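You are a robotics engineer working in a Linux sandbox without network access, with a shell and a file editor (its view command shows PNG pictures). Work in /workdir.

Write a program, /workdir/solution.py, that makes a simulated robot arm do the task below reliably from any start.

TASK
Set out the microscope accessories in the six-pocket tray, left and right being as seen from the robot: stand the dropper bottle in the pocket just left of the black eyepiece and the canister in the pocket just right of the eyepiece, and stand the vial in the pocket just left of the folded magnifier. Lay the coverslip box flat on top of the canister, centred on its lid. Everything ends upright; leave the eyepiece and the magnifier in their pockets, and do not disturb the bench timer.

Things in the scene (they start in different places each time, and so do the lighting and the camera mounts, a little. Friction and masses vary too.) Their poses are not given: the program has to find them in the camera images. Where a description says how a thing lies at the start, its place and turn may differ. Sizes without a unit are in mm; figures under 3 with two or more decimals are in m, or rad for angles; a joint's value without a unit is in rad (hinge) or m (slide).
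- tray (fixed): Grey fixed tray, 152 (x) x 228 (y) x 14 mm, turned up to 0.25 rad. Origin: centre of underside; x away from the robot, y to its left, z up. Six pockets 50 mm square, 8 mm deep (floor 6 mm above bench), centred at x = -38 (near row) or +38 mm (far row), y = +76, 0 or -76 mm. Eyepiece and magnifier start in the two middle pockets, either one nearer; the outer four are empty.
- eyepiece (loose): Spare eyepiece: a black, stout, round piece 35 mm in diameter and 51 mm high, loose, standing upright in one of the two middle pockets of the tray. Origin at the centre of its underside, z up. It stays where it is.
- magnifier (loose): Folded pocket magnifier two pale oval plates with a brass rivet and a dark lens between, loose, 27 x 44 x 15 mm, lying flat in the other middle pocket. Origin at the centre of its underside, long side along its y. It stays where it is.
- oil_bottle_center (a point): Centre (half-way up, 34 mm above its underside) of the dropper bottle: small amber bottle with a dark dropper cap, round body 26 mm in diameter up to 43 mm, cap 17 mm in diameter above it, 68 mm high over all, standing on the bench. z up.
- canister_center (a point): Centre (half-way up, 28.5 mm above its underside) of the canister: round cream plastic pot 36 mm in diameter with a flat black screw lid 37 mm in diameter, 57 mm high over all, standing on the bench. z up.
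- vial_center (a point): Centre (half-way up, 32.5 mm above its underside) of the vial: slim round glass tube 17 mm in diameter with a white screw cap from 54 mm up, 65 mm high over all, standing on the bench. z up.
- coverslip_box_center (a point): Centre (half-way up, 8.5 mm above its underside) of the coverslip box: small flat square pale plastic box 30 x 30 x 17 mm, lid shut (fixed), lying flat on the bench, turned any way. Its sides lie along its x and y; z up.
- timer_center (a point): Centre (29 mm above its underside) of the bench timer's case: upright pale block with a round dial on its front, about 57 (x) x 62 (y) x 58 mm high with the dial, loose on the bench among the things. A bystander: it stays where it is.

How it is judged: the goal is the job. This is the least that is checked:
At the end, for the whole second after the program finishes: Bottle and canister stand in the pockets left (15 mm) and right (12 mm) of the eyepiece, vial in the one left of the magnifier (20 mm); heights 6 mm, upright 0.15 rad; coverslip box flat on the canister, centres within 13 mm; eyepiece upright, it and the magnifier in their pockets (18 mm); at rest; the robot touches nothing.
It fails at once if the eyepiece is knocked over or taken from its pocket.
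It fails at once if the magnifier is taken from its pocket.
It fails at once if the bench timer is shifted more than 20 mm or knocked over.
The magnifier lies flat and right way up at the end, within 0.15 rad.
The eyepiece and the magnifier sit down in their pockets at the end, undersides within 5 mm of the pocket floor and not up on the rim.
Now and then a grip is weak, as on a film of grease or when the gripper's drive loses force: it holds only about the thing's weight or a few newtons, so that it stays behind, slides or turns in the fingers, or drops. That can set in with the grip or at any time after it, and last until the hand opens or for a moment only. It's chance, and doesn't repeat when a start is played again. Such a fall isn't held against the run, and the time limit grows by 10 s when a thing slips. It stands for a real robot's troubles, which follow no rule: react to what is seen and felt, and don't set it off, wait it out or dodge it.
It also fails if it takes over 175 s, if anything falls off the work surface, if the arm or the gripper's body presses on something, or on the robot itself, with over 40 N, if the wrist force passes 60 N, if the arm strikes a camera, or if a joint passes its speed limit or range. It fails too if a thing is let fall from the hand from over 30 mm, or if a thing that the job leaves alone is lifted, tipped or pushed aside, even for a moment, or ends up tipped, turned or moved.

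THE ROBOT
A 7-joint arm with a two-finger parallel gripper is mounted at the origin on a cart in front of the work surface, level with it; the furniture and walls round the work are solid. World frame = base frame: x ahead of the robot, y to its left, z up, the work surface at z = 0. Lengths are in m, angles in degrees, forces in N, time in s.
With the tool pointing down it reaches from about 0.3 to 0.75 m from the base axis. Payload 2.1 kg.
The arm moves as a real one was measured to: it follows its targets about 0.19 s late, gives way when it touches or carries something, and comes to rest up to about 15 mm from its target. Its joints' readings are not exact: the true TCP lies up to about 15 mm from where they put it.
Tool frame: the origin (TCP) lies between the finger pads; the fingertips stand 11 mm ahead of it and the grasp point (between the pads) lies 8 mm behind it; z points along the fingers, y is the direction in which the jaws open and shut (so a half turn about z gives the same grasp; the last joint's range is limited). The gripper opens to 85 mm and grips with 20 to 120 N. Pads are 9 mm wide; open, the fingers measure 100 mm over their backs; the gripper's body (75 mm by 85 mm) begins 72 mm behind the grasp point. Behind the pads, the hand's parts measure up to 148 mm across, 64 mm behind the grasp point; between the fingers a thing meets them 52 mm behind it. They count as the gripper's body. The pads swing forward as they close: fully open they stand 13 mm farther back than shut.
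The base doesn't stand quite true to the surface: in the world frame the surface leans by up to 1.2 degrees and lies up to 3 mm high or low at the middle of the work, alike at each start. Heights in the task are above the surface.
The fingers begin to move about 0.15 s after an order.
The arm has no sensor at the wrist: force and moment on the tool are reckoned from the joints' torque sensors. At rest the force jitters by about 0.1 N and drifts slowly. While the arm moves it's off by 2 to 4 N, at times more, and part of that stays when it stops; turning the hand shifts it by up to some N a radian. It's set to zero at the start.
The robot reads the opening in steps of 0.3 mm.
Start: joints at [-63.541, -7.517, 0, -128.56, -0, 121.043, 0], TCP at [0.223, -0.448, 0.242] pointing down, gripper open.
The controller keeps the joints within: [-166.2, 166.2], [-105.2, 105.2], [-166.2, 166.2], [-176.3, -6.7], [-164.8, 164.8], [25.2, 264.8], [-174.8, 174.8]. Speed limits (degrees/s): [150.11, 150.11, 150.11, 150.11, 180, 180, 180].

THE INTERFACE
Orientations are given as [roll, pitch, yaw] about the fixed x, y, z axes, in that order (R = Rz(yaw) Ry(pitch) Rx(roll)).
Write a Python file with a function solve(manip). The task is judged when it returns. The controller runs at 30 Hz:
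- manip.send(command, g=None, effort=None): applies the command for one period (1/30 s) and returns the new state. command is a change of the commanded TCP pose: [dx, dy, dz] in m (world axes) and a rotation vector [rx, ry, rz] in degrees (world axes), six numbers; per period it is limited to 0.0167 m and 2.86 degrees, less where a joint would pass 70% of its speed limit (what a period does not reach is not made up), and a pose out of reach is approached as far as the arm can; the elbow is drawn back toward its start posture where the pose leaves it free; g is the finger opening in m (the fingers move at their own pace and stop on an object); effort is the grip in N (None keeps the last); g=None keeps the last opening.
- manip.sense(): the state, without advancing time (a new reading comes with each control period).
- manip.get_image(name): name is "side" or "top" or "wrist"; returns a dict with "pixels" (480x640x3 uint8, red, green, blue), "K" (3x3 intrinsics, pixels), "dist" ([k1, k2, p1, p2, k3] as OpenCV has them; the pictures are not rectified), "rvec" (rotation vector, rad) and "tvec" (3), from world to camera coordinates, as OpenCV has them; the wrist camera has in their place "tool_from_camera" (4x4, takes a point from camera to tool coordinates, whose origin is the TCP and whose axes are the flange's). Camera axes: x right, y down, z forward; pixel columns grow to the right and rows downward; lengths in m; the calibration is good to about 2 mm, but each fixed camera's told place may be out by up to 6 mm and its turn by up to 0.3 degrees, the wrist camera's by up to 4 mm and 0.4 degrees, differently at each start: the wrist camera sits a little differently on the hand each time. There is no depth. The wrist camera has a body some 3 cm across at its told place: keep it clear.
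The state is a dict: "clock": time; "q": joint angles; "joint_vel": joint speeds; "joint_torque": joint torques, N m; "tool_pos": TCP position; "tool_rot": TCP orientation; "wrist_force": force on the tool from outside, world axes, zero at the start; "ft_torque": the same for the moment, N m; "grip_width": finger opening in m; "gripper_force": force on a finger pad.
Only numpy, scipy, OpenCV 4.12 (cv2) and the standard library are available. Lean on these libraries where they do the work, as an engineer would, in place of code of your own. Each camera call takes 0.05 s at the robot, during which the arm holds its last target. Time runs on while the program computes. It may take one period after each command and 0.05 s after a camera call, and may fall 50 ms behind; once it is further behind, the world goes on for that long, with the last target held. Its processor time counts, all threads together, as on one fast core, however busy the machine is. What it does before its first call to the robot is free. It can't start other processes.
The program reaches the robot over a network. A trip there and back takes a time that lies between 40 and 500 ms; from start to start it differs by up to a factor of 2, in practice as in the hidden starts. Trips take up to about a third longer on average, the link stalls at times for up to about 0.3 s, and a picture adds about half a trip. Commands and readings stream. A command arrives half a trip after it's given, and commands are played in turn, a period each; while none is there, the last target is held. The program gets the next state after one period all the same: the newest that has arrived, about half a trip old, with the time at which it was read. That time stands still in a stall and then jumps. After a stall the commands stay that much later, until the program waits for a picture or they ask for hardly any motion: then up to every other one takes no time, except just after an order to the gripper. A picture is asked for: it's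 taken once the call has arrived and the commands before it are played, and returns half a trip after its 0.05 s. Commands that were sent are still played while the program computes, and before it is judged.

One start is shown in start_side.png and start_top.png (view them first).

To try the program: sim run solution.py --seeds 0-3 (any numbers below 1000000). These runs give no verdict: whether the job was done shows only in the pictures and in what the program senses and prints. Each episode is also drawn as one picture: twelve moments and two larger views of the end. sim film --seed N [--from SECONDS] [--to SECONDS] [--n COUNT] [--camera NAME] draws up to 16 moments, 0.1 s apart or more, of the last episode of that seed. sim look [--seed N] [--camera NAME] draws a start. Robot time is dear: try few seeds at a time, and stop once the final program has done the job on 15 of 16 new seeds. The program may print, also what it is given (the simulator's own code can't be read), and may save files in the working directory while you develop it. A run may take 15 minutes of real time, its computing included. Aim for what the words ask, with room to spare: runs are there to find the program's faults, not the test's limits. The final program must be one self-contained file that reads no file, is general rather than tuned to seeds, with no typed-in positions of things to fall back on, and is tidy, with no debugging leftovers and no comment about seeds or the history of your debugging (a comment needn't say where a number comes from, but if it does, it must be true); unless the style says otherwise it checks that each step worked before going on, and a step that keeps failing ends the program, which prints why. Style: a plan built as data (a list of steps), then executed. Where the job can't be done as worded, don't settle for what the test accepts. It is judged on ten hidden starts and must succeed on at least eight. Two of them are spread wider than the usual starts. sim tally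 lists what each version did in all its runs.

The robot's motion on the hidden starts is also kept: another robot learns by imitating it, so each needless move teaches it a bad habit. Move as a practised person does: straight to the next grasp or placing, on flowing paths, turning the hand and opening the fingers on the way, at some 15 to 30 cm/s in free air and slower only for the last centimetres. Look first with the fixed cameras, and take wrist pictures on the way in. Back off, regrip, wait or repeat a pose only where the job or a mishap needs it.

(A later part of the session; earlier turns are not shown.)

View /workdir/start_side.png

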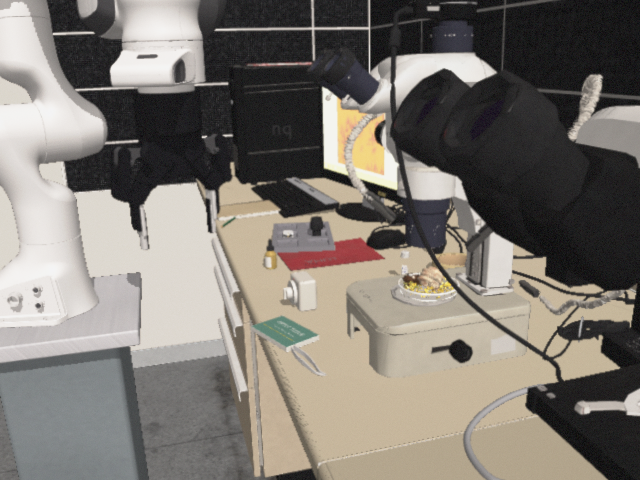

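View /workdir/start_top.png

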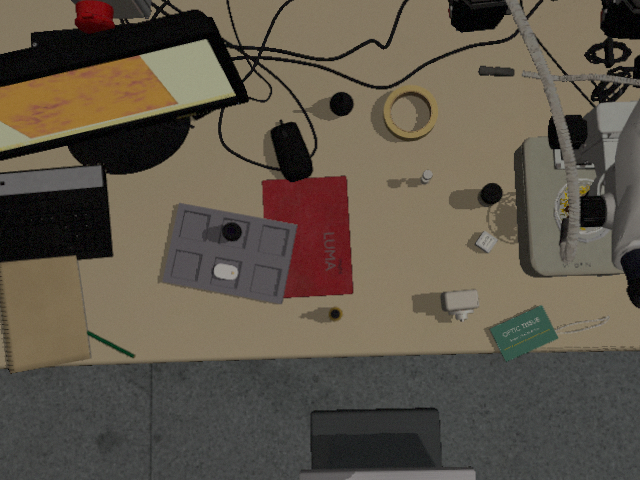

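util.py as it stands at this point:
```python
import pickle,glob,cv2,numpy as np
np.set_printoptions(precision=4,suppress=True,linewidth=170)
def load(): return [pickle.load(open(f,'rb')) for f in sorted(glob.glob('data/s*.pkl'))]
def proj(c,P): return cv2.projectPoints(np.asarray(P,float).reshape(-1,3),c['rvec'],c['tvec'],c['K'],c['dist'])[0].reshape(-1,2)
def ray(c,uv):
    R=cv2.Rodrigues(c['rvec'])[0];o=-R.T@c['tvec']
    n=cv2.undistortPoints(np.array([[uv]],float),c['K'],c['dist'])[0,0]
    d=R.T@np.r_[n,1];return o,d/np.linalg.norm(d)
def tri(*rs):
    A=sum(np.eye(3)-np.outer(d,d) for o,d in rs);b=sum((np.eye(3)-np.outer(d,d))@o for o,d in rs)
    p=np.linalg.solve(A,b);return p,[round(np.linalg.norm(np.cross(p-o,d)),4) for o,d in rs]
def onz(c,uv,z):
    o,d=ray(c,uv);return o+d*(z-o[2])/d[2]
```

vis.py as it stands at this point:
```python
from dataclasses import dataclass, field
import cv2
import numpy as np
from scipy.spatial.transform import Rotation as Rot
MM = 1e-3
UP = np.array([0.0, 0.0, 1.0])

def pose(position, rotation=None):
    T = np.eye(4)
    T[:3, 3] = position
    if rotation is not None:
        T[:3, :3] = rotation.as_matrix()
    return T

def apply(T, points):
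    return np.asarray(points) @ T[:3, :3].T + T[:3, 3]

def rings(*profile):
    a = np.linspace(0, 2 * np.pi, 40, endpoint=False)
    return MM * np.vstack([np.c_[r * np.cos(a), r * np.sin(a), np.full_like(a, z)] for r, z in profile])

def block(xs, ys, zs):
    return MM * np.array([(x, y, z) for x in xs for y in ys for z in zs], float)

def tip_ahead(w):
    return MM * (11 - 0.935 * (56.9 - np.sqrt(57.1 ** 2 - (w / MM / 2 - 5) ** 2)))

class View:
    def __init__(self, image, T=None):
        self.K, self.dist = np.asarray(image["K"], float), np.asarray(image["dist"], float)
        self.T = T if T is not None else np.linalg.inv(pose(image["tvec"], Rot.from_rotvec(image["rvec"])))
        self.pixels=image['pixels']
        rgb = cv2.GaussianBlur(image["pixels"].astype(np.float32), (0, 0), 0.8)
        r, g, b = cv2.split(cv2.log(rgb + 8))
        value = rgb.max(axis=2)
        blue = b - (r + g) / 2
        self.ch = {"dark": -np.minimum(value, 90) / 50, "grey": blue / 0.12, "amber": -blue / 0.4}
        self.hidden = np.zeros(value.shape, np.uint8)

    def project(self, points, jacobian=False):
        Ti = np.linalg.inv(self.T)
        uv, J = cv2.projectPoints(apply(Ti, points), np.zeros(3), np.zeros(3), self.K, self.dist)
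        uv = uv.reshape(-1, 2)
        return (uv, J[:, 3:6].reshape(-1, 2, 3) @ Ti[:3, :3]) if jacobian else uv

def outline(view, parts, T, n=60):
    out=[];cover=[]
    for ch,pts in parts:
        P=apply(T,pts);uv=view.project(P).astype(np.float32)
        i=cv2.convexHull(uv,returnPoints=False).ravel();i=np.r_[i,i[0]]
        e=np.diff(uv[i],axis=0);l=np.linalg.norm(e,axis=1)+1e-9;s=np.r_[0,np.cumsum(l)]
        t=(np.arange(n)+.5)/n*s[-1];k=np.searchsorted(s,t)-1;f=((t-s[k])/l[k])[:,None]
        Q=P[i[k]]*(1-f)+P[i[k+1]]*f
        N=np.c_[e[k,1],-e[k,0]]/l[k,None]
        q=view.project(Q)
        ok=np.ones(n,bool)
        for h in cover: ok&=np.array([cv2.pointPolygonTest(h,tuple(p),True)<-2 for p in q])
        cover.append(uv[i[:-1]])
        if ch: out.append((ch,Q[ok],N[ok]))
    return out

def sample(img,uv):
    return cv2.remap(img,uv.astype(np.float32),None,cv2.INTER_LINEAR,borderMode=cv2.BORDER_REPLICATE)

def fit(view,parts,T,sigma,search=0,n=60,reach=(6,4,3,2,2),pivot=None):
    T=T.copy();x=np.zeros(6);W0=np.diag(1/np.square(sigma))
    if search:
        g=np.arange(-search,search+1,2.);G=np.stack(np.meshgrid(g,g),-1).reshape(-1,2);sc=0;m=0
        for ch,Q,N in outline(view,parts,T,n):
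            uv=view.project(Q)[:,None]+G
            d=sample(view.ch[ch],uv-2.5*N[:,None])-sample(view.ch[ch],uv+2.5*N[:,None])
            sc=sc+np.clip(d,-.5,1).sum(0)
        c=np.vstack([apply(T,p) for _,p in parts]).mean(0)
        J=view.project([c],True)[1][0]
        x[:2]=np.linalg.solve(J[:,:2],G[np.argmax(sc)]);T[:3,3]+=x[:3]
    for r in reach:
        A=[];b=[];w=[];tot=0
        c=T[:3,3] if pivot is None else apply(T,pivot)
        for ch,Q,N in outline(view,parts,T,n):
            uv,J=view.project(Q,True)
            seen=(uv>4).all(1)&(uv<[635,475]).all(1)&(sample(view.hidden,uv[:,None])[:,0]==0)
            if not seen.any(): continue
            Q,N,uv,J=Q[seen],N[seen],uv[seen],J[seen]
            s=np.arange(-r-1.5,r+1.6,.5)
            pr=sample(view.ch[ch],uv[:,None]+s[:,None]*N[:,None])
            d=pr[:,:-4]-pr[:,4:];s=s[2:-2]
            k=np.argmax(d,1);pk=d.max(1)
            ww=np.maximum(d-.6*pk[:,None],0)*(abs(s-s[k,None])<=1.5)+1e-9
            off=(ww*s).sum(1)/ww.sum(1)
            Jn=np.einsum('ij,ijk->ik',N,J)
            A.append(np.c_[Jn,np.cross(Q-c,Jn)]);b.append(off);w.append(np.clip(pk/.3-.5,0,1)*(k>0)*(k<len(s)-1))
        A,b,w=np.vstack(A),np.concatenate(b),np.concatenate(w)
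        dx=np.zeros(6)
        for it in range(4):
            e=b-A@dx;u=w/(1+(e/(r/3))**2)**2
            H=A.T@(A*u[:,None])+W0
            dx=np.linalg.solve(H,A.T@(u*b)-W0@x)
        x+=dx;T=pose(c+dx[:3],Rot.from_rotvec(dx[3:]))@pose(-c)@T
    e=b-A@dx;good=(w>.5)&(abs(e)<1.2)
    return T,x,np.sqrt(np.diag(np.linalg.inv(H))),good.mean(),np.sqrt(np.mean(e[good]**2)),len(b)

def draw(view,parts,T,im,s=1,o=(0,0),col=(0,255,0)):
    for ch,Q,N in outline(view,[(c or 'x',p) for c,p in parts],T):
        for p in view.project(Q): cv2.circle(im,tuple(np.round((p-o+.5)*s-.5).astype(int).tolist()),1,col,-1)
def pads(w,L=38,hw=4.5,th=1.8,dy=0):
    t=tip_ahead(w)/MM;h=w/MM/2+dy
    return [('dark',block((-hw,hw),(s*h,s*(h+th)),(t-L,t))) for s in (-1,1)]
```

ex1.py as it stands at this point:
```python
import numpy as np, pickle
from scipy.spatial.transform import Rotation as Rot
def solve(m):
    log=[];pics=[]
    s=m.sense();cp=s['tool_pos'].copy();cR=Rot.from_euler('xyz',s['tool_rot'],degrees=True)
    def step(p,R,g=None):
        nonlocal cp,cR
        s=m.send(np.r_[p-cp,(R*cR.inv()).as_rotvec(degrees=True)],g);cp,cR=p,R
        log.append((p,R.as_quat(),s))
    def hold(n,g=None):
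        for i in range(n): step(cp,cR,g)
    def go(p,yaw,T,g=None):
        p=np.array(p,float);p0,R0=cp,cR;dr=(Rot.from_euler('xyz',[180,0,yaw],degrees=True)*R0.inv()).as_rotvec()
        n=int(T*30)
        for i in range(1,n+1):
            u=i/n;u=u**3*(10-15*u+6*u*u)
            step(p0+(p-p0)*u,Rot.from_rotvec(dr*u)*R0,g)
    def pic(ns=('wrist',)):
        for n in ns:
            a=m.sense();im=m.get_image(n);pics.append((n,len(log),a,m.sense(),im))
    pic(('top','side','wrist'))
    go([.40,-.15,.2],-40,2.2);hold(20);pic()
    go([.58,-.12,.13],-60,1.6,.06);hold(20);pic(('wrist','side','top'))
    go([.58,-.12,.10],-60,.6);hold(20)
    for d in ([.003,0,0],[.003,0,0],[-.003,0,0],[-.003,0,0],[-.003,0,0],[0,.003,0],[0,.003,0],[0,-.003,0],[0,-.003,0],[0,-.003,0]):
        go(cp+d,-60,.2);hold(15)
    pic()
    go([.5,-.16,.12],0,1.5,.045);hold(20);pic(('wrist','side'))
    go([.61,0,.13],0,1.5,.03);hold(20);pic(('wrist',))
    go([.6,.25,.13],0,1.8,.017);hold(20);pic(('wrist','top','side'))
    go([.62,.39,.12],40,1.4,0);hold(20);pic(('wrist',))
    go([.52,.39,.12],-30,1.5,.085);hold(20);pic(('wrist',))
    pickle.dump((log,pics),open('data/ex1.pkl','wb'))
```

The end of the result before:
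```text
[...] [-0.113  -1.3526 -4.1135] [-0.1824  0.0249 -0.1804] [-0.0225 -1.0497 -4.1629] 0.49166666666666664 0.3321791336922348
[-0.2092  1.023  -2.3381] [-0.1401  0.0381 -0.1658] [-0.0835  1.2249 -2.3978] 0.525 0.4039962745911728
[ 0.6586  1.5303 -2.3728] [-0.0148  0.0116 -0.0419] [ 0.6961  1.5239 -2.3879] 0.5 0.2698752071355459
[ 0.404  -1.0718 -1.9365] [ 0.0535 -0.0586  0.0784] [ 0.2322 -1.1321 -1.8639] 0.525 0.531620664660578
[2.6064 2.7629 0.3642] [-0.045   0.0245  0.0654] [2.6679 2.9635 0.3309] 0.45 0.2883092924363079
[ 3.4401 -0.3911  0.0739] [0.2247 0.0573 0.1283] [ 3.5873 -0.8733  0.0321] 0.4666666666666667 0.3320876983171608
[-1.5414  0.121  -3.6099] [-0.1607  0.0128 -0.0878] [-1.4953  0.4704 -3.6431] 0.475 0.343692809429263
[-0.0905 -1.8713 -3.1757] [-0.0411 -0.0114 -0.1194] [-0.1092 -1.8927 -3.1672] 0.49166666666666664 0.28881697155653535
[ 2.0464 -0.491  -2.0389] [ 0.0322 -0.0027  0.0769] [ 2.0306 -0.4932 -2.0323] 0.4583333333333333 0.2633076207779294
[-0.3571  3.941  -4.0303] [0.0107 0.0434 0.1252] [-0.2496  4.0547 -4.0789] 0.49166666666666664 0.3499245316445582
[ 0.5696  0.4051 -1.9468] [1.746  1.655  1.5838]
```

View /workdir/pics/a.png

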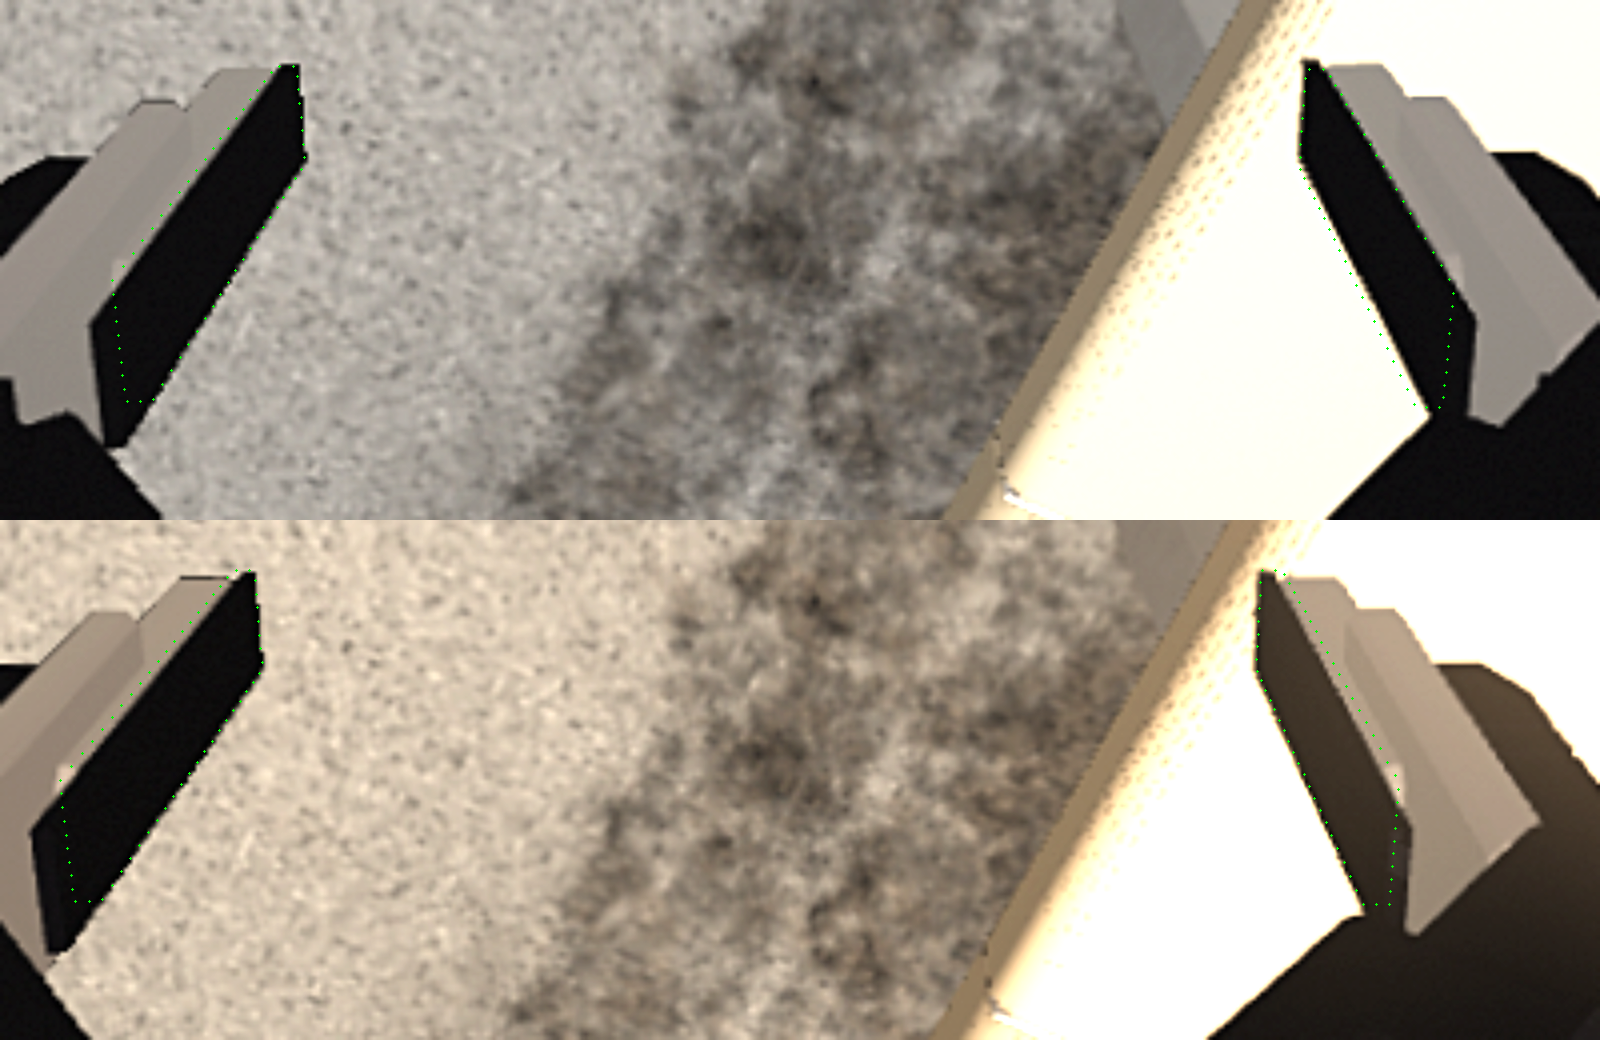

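```bash
cd /workdir; python3 - <<'E'
import re
s=open('vis.py').read()
s=s.replace('''self.ch = {"dark": -np.minimum(value, 90) / 50,''','''self.value=value;self.blue=blue;self.red=r-g
        self.ch = {"dark": -np.log(value+8)/1.2,''')
s=s.replace('''            pr=sample(view.ch[ch],uv[:,None]+s[:,None]*N[:,None])
''','''            pr=sample(view.value if ch=='dark' else view.ch[ch],uv[:,None]+s[:,None]*N[:,None])
            if ch=='dark': pr=-pr/(pr.max(1,keepdims=True)+10)*1.3
''')
s=s.replace("L=38","L=42")
s+='''
SHAPES={
 'bottle':[('dark',rings((8.5,44),(8.5,54))),('dark',rings((4,60),(3.5,66),(1.5,68))),('amber',rings((13,34),(13,38),(11,41)))],
 'canister':[('dark',rings((18.5,45),(18.5,56),(17.5,57)))],
 'vial':[('grey',rings((8.5,54),(8.5,64),(7.5,65)))],
 'box':[('grey',block((-15,15),(-15,15),(0,17)))],
 'tray':[('grey',block((-76,76),(-114,114),(0,14)))],
}
def onplane(view,uv,z):
    n=cv2.undistortPoints(np.asarray(uv,float).reshape(-1,1,2),view.K,view.dist)[:,0]
    d=np.c_[n,np.ones(len(n))]@view.T[:3,:3].T;o=view.T[:3,3]
    return o+d*((z-o[2])/d[:,2:])
def ramp(x,a,b): return np.clip((x-a)/(b-a),0,1).astype(np.float32)
def survey(view,dbg=None):
    C=.002
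    X,Y=np.meshgrid(np.arange(.34,.82,C),np.arange(-.30,.56,C),indexing='ij')
    uv=view.project(np.stack([X,Y,0*X+.03],-1).reshape(-1,3)).reshape(*X.shape,2)
    L,B,R=[sample(c,uv) for c in (np.log(view.value+8),view.blue,view.red)]
    core=(X>.4)&(X<.72)&(Y>-.24)&(Y<.05)
    L,B,R=[c-np.median(c[core]) for c in (L,B,R)]
    free=(X>.375)&(Y>-.255)&(np.hypot(X,Y)<.79)
    pale=ramp(B,.04,.11)*ramp(L,-1.2,-.9)*ramp(abs(R),.35,.25)
    amber=ramp(-B,.1,.35)*ramp(R,.6,.45)
    dark=ramp(-L,.5,1.1)
    def kern(f,r):
        g=np.arange(-r,r+1,2.);k=f(*np.meshgrid(g,g,indexing='ij')).astype(np.float32);return k/k.sum()
    def ring(m,a,b): return cv2.filter2D(m,-1,kern(lambda x,y:(np.hypot(x,y)>=a)&(np.hypot(x,y)<=b),2*(b//2+1)))
    def peak(score,z):
        i=np.unravel_index(np.argmax(np.where(free,score,-9)),score.shape)
        p=onplane(view,uv[i],z)[0];p[2]=0
        return p,score[i],i
    out={};sc={}
    def rect(a,m): return lambda x,y:(abs(x*np.cos(a)+y*np.sin(a))<76+m)&(abs(y*np.cos(a)-x*np.sin(a))<114+m)
    best=max((peak(cv2.filter2D(pale,-1,kern(rect(a,0),150)-.3*kern(lambda x,y:rect(a,10)(x,y)&~rect(a,0)(x,y),150)),.014)+(a,) for a in np.radians(np.arange(-25,26,5))),key=lambda b:b[1])
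    T=pose(best[0],Rot.from_euler('z',best[3]))
    T,x,sd,g,rms,n=fit(view,SHAPES['tray'],T,[.01,.01,.0005,.002,.002,.1],n=160)
    out['tray']=T;sc['tray']=(best[1],g)
    loc=apply(np.linalg.inv(T),np.stack([X,Y,0*X],-1));on=(abs(loc[...,0])<.081)&(abs(loc[...,1])<.119)
    free&=~on;pale[on]=0;dark[on]=0
    lum=[np.mean(sample(view.value,view.project(apply(T,rings((7,14))+[s*.038,0,0]))[:,None])) for s in (-1,1)]
    sc['eye']=lum
    def take(n,score,z,r):
        p,s,i=peak(score,z);out[n]=pose(p);sc[n]=s
        near=np.hypot(X-X[i],Y-Y[i])<r;m=pale*near;pale[near]=0;dark[near]=0;free[near]=False
        return m
    take('canister',ring(dark,0,16)-ring(dark,22,28),.055,.024)
    take('bottle',np.minimum(ring(amber,6,14)-ring(amber,19,25),ring(dark,0,7)+.2),.042,.018)
    m=take('timer',ring(pale,0,24)-ring(pale,46,52),.05,.042)
    m=take('box',ring(pale,0,15)-ring(pale,24,30),.015,.025)
    z=(X+1j*Y);z=z-(z*m).sum()/m.sum();a=np.angle(-(m*z**4).sum())/4
    out['box']=out['box']@pose([0,0,0],Rot.from_euler('z',a))
    take('vial',ring(pale*ramp(L,-.8,.1),0,8)-ring(pale,17,23),.06,.015)
    for n in ('canister','bottle','box','vial'):
        T,x,sd,g,rms,k=fit(view,SHAPES[n],out[n],[.004,.004,.0002,.001,.001,.2 if n=='box' else .001],n=32,reach=(2,2))
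        out[n]=T;sc[n]=(sc[n],g,np.linalg.norm(x[:2])*1e3)
    return out,sc
'''
open('vis.py','w').write(s)
E
cat > t1.py <<'E'
from util import *
from vis import *
import time
D=load();ims=[]
for d in D:
    t=time.process_time();v=View(d['top']);o,sc=survey(v)
    print('%.2f'%(time.process_time()-t),{k:np.round(np.array(x,float),2).tolist() for k,x in sc.items()})
    im=cv2.convertScaleAbs(cv2.resize(d['top']['pixels'][120:360,110:530,::-1],None,fx=2,fy=2),alpha=1.3)
    for n,T in o.items(): draw(v,SHAPES.get(n,[('x',rings((38,50)))]),T,im,2,(110,120),{'vial':(255,0,0),'bottle':(0,0,255)}.get(n,(0,255,0)))
    ims.append(cv2.resize(im,None,fx=.57,fy=.57,interpolation=cv2.INTER_AREA))
cv2.imwrite('pics/a.png',np.vstack([np.hstack(ims[i:i+4]) for i in range(0,len(ims),4)]))
log,pics=pickle.load(open('data/ex1.pkl','rb'))
o,_=survey(View(pics[0][4]))
W=[p for p in pics if p[0]=='wrist'];ims=[]
for _,i,a,s,w in W:
    v=View(w,w['tool_from_camera'])
    T,x,sd,g,rms,n=fit(v,pads(s['grip_width']),np.eye(4),[.003]*3+[.004]*3,search=20,pivot=w['tool_from_camera'][:3,3])
    print('pads',s['grip_width'],T[:3,3]*1e3,g,rms,s['tool_pos'],s['tool_rot'])
    if i==0: TC=np.linalg.inv(T)@w['tool_from_camera'];continue
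    v=View(w,pose(s['tool_pos'],Rot.from_euler('xyz',s['tool_rot'],degrees=True))@TC)
    im=cv2.resize(w['pixels'][:,:,::-1],None,fx=1,fy=1)
    for n in SHAPES:
        uv=v.project([o[n][:3,3]])[0]
        if not(20<uv[0]<620 and 20<uv[1]<400): continue
        T,x,sd,g,rms,k=fit(v,SHAPES[n],o[n],[.01,.01,.01,.005,.005,.1 if n in('box','tray') else .001],search=36,n=200 if n=='tray' else 60)
        print('   ',n,x[:3]*1e3,np.degrees(x[3:]),sd[:3]*1e3,round(g,2),round(rms,2));draw(v,SHAPES[n],T,im)
    ims.append(im)
cv2.imwrite('pics/b.png',np.vstack([np.hstack(ims[i:i+3]) for i in (1,4)]))
E
python3 t1.py
```

View /workdir/pics/a.png

View /workdir/pics/b.png

```text
Traceback (most recent call last):
  File "/workdir/t1.py", line 6, in <module>
    t=time.process_time();v=View(d['top']);o,sc=survey(v)
                                                ~~~~~~^^^
  File "/workdir/vis.py", line 163, in survey
    T,x,sd,g,rms,k=fit(view,SHAPES[n],out[n],[.004,.004,.0002,.001,.001,.2 if n=='box' else .001],n=32,reach=(2,2))
                   ~~~^^^^^^^^^^^^^^^^^^^^^^^^^^^^^^^^^^^^^^^^^^^^^^^^^^^^^^^^^^^^^^^^^^^^^^^^^^^^^^^^^^^^^^^^^^^^^
  File "/workdir/vis.py", line 81, in fit
    uv,J=view.project(Q,True)
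         ~~~~~~~~~~~~^^^^^^^^
  File "/workdir/vis.py", line 44, in project
    uv = uv.reshape(-1, 2)
         ^^^^^^^^^^
AttributeError: 'NoneType' object has no attribute 'reshape'
```

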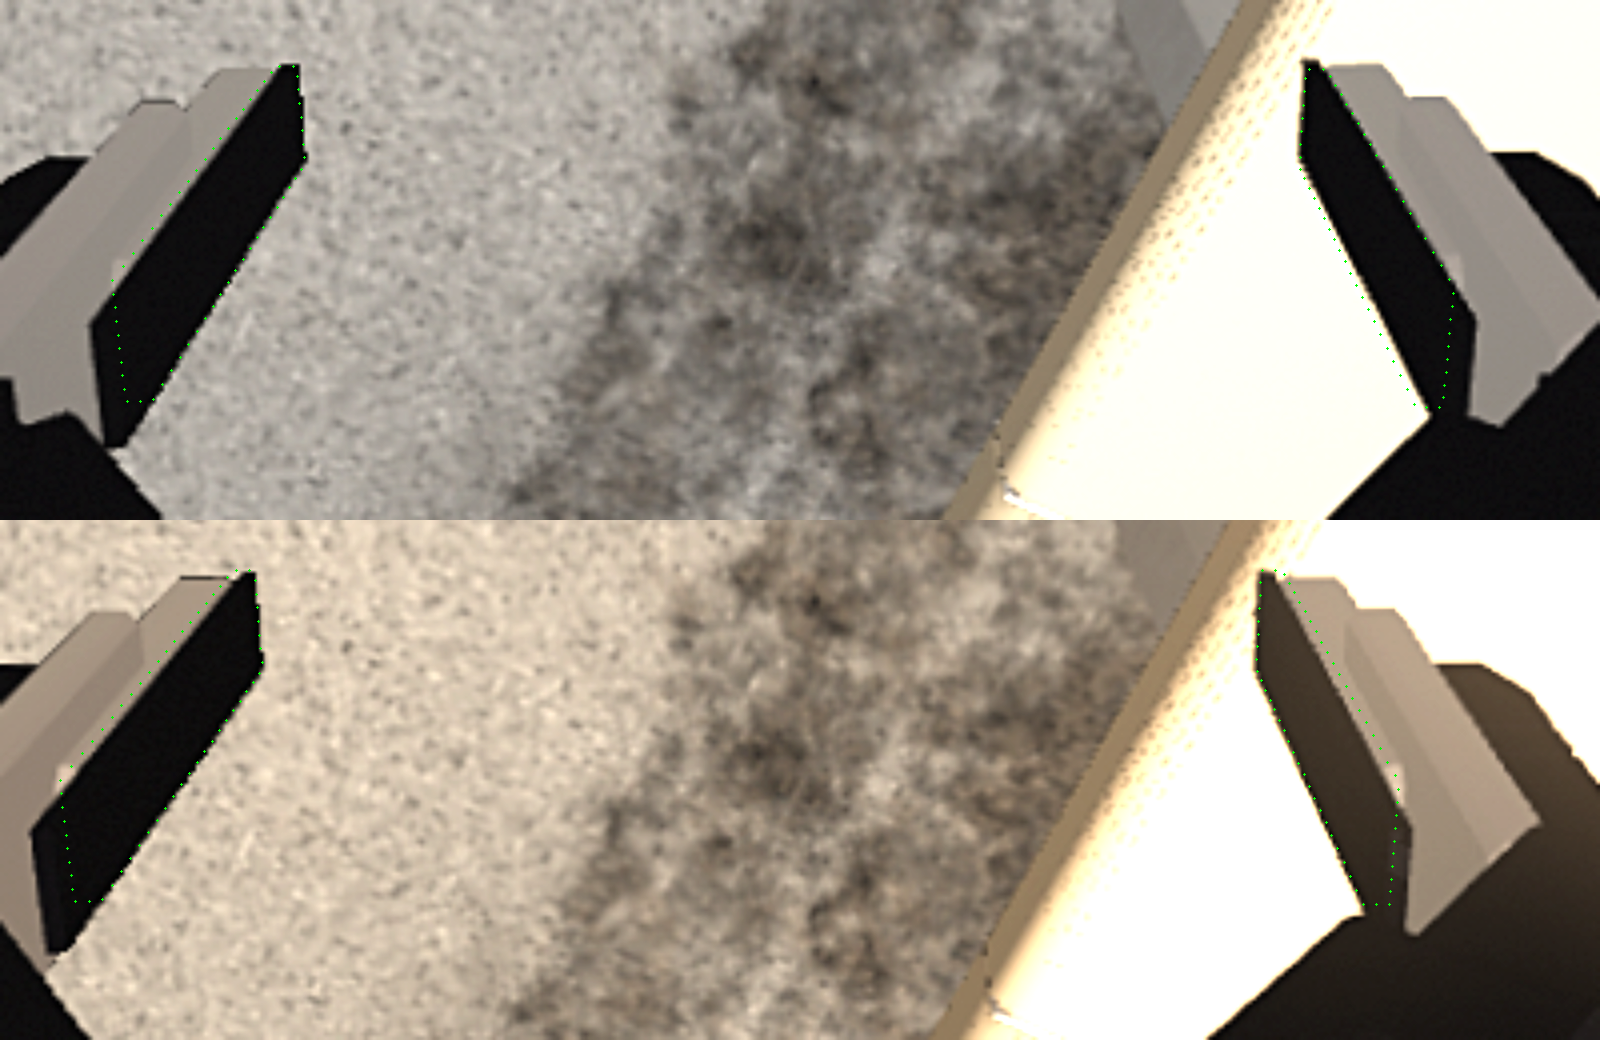

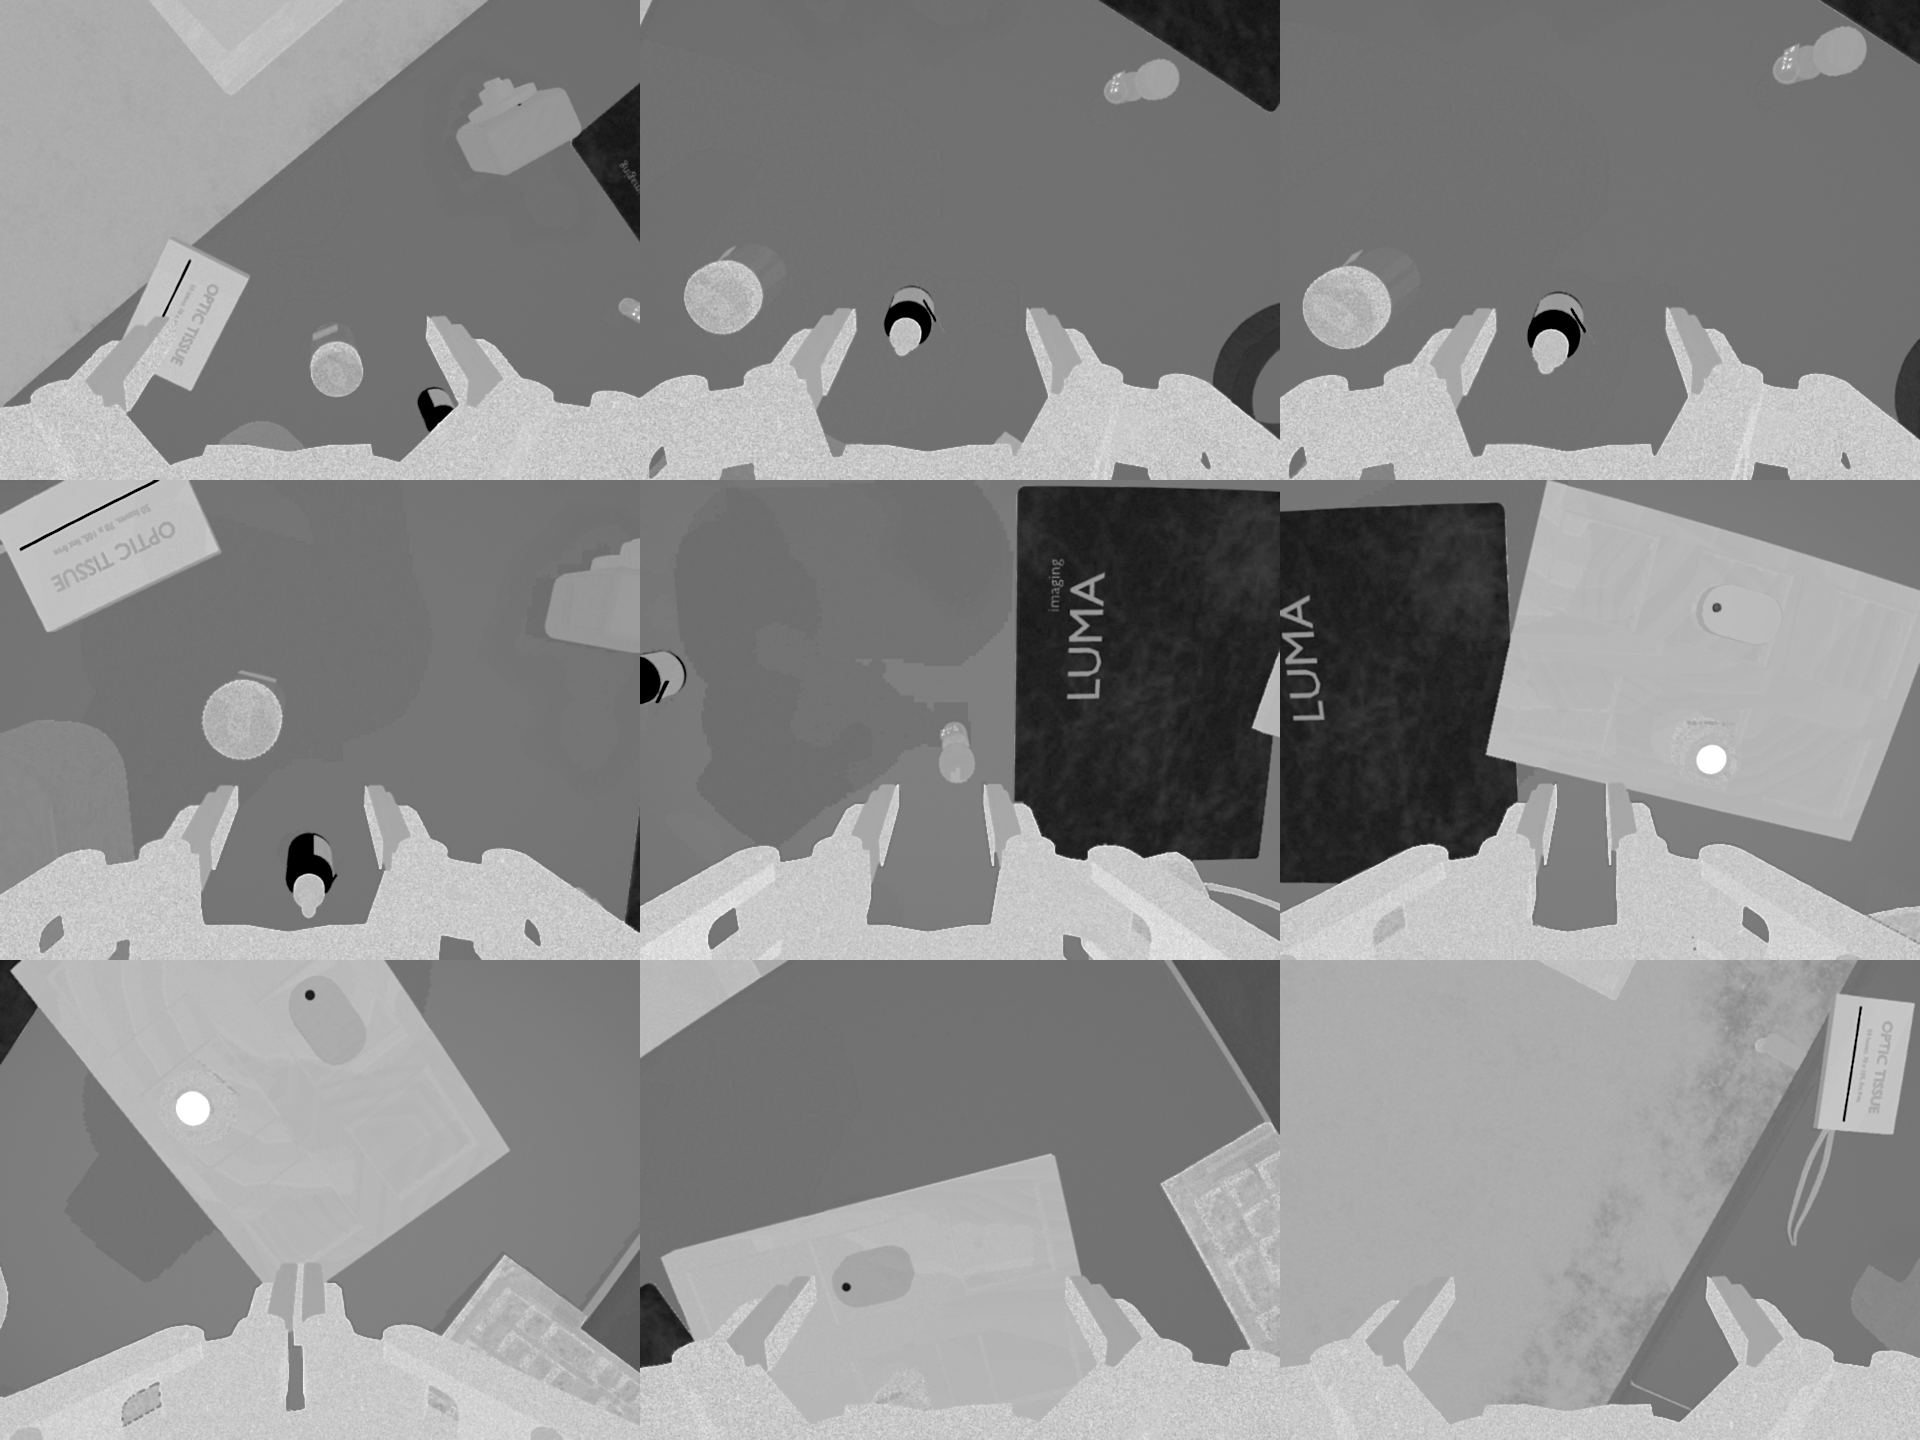

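```bash
cd /workdir; sed -i 's/if ch: out.append/if ch and ok.any(): out.append/' vis.py; python3 t1.py
```

```text
0.98 {'tray': [0.94, 1.0], 'eye': [182.74, 16.83], 'canister': [1.0, 0.84, 3.05], 'bottle': [0.55, 0.96, 2.23], 'timer': 1.0, 'box': [1.0, 1.0, 1.79], 'vial': [0.94, 0.78, 0.42]}
0.93 {'tray': [0.92, 1.0], 'eye': [158.05, 14.75], 'canister': [0.93, 0.97, 4.12], 'bottle': [0.62, 0.9, 2.43], 'timer': 1.0, 'box': [1.0, 1.0, 0.5], 'vial': [0.93, 0.81, 1.06]}
0.95 {'tray': [0.91, 1.0], 'eye': [159.55, 15.39], 'canister': [0.92, 0.84, 3.35], 'bottle': [0.62, 0.92, 3.43], 'timer': 1.0, 'box': [1.0, 1.0, 2.41], 'vial': [0.85, 0.81, 1.03]}
0.94 {'tray': [0.91, 1.0], 'eye': [180.02, 16.34], 'canister': [1.0, 0.69, 1.68], 'bottle': [0.52, 1.0, 2.33], 'timer': 1.0, 'box': [1.0, 1.0, 0.89], 'vial': [0.97, 1.0, 1.06]}
0.93 {'tray': [0.92, 1.0], 'eye': [142.96, 17.22], 'canister': [0.99, 0.72, 0.73], 'bottle': [0.61, 1.0, 2.96], 'timer': 0.99, 'box': [1.0, 0.97, 0.23], 'vial': [0.89, 0.81, 1.97]}
0.92 {'tray': [0.94, 1.0], 'eye': [15.75, 144.47], 'canister': [0.98, 0.59, 0.51], 'bottle': [0.71, 1.0, 1.46], 'timer': 0.99, 'box': [1.0, 0.94, 0.92], 'vial': [0.88, 0.78, 1.69]}
0.84 {'tray': [0.94, 1.0], 'eye': [27.09, 128.59], 'canister': [0.85, 0.72, 3.19], 'bottle': [0.4, 1.0, 2.21], 'timer': 0.99, 'box': [1.0, 1.0, 0.39], 'vial': [0.85, 0.78, 1.0]}
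0.84 {'tray': [0.92, 1.0], 'eye': [133.99, 13.43], 'canister': [1.0, 0.72, 0.42], 'bottle': [0.55, 1.0, 1.83], 'timer': 1.0, 'box': [1.0, 1.0, 0.78], 'vial': [0.88, 0.91, 2.4]}
0.95 {'tray': [0.93, 1.0], 'eye': [16.33, 156.04], 'canister': [0.99, 0.69, 0.38], 'bottle': [0.64, 1.0, 1.35], 'timer': 0.99, 'box': [1.0, 1.0, 1.15], 'vial': [0.89, 0.81, 2.75]}
0.98 {'tray': [0.92, 1.0], 'eye': [14.66, 142.46], 'canister': [0.98, 0.94, 2.06], 'bottle': [0.56, 1.0, 2.84], 'timer': 1.0, 'box': [1.0, 1.0, 1.31], 'vial': [0.83, 0.78, 2.08]}
0.95 {'tray': [0.95, 0.99], 'eye': [165.98, 33.1], 'canister': [1.0, 0.84, 2.71], 'bottle': [0.46, 1.0, 1.42], 'timer': 1.0, 'box': [1.0, 1.0, 0.91], 'vial': [0.92, 0.72, 0.92]}
0.94 {'tray': [0.9, 1.0], 'eye': [11.67, 153.14], 'canister': [1.0, 0.84, 2.41], 'bottle': [0.51, 1.0, 1.9], 'timer': 1.0, 'box': [1.0, 1.0, 1.04], 'vial': [0.9, 0.78, 1.61]}
0.95 {'tray': [0.95, 1.0], 'eye': [152.48, 15.83], 'canister': [0.96, 0.78, 3.29], 'bottle': [0.57, 0.94, 2.96], 'timer': 1.0, 'box': [1.0, 1.0, 1.21], 'vial': [0.92, 1.0, 1.89]}
0.93 {'tray': [0.93, 1.0], 'eye': [166.44, 30.99], 'canister': [0.99, 0.72, 4.13], 'bottle': [0.55, 1.0, 0.82], 'timer': 1.0, 'box': [1.0, 1.0, 1.88], 'vial': [0.96, 0.81, 0.7]}
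0.97 {'tray': [0.95, 1.0], 'eye': [16.38, 168.76], 'canister': [0.98, 1.0, 2.96], 'bottle': [0.55, 1.0, 2.28], 'timer': 1.0, 'box': [1.0, 1.0, 1.43], 'vial': [0.84, 0.78, 1.93]}
0.85 {'tray': [0.94, 1.0], 'eye': [37.1, 140.32], 'canister': [0.9, 0.66, 1.45], 'bottle': [0.48, 1.0, 2.2], 'timer': 0.96, 'box': [1.0, 1.0, 1.37], 'vial': [0.84, 0.75, 1.68]}
pads 0.08526 [ 2.145  -0.8973 -3.2885] 0.775 0.5414539299137199 [ 0.2227 -0.4475  0.2412] [179.9999   0.1365 -63.5407]
pads 0.08526 [ 2.1504 -0.9248 -3.2723] 0.8333333333333334 0.5753305201752079 [ 0.398  -0.1489  0.2017] [-179.7867    0.7919  -39.4427]
    bottle [ -3.1551 -10.1589  -1.0436] [0.0027 0.004  0.    ] [3.7493 1.1434 5.8069] 0.23 0.4
    canister [ -3.4307 -10.2704   1.7874] [-0.0056 -0.0221  0.    ] [0.7143 0.5329 1.5258] 0.98 0.22
pads 0.059976 [ 2.4971 -0.7198 -2.2031] 0.8916666666666667 0.5434050034887052 [ 0.5753 -0.1193  0.128 ] [-179.7932    0.2576  -59.3422]
    bottle [  0.8992 -12.4689  -9.4416] [0.0203 0.0355 0.    ] [0.2732 0.6028 1.4557] 0.9 0.45
    canister [ 2.295  -8.6271  1.5217] [-0.0467  0.0222  0.0001] [0.3644 0.6043 0.9275] 1.0 0.34
    vial [ -0.9341 -10.0371  -3.2591] [ 0.0044 -0.0186  0.0002] [0.638  0.6257 1.8423] 0.82 0.24
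pads 0.059976 [ 2.536  -0.7185 -2.1986] 0.8916666666666667 0.5440952719862446 [ 0.5752 -0.1251  0.098 ] [178.8922  -0.086  -60.2287]
    bottle [ 0.2127 -8.2125 -0.6428] [0.0475 0.0059 0.    ] [0.2712 0.5417 1.2827] 0.7 0.5
    canister [ 2.8275 -6.9321  1.645 ] [-0.0645  0.0317  0.    ] [0.3792 0.6012 0.8141] 1.0 0.48
    vial [-0.8614 -8.6562 -3.2524] [-0.003  -0.0266 -0.    ] [0.5405 0.575  1.3626] 0.83 0.31
pads 0.044982 [ 3.0132 -0.6635 -1.6655] 0.8583333333333333 0.573845266179938 [ 0.5014 -0.1631  0.1158] [179.6106   1.1231  -0.5536]
    bottle [-1.8808 -9.7407  0.2447] [-0.0718  0.0287  0.    ] [0.8806 0.2491 1.5239] 0.6 0.42
    canister [  0.1026 -10.694   -2.2716] [-0.0077  0.0056  0.    ] [0.303  0.2919 0.7844] 1.0 0.25
pads 0.029988 [ 3.3743 -0.6284 -0.6019] 0.9 0.5764574598904605 [0.6072 0.0003 0.1283] [-179.3676   -0.7189    0.5309]
    bottle [ 2.4636 -9.0735 -0.0581] [-0.0014  0.007   0.    ] [1.1761 3.9425 6.5737] 1.0 0.22
    vial [ 2.4429 -9.0881 -3.2864] [-0.0037 -0.0077 -0.0001] [0.8971 0.3118 2.2688] 0.77 0.27
pads 0.017051999999999998 [ 4.3004 -0.5328  0.3663] 0.9 0.5385118109371385 [0.5972 0.2482 0.1284] [-179.3741   -0.4382    0.5354]
    tray [ 4.9793 -8.8537 -0.7576] [-0.2348 -0.1684  0.1317] [0.0638 0.0881 0.1952] 0.98 0.32
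pads 0.0 [ 2.0108  0.6633 -1.2588] 0.34444444444444444 0.26533998908043294 [0.6185 0.3865 0.1184] [179.7511  -0.5488  39.2698]
    tray [ 7.3391 -8.3324  1.5196] [-0.0443 -0.114   0.1695] [0.1121 0.1861 0.3046] 0.88 0.34
pads 0.084966 [ 2.3151 -0.8941 -3.1334] 0.8416666666666667 0.5585889838211603 [0.5236 0.3889 0.115 ] [178.8709  -0.1799 -28.8731]
    tray [ 5.216  -6.2709  2.583 ] [ 0.0141 -0.078   0.0482] [0.1121 0.1212 0.4354] 0.62 0.21
```

View /workdir/pics/a.png

View /workdir/pics/b.png

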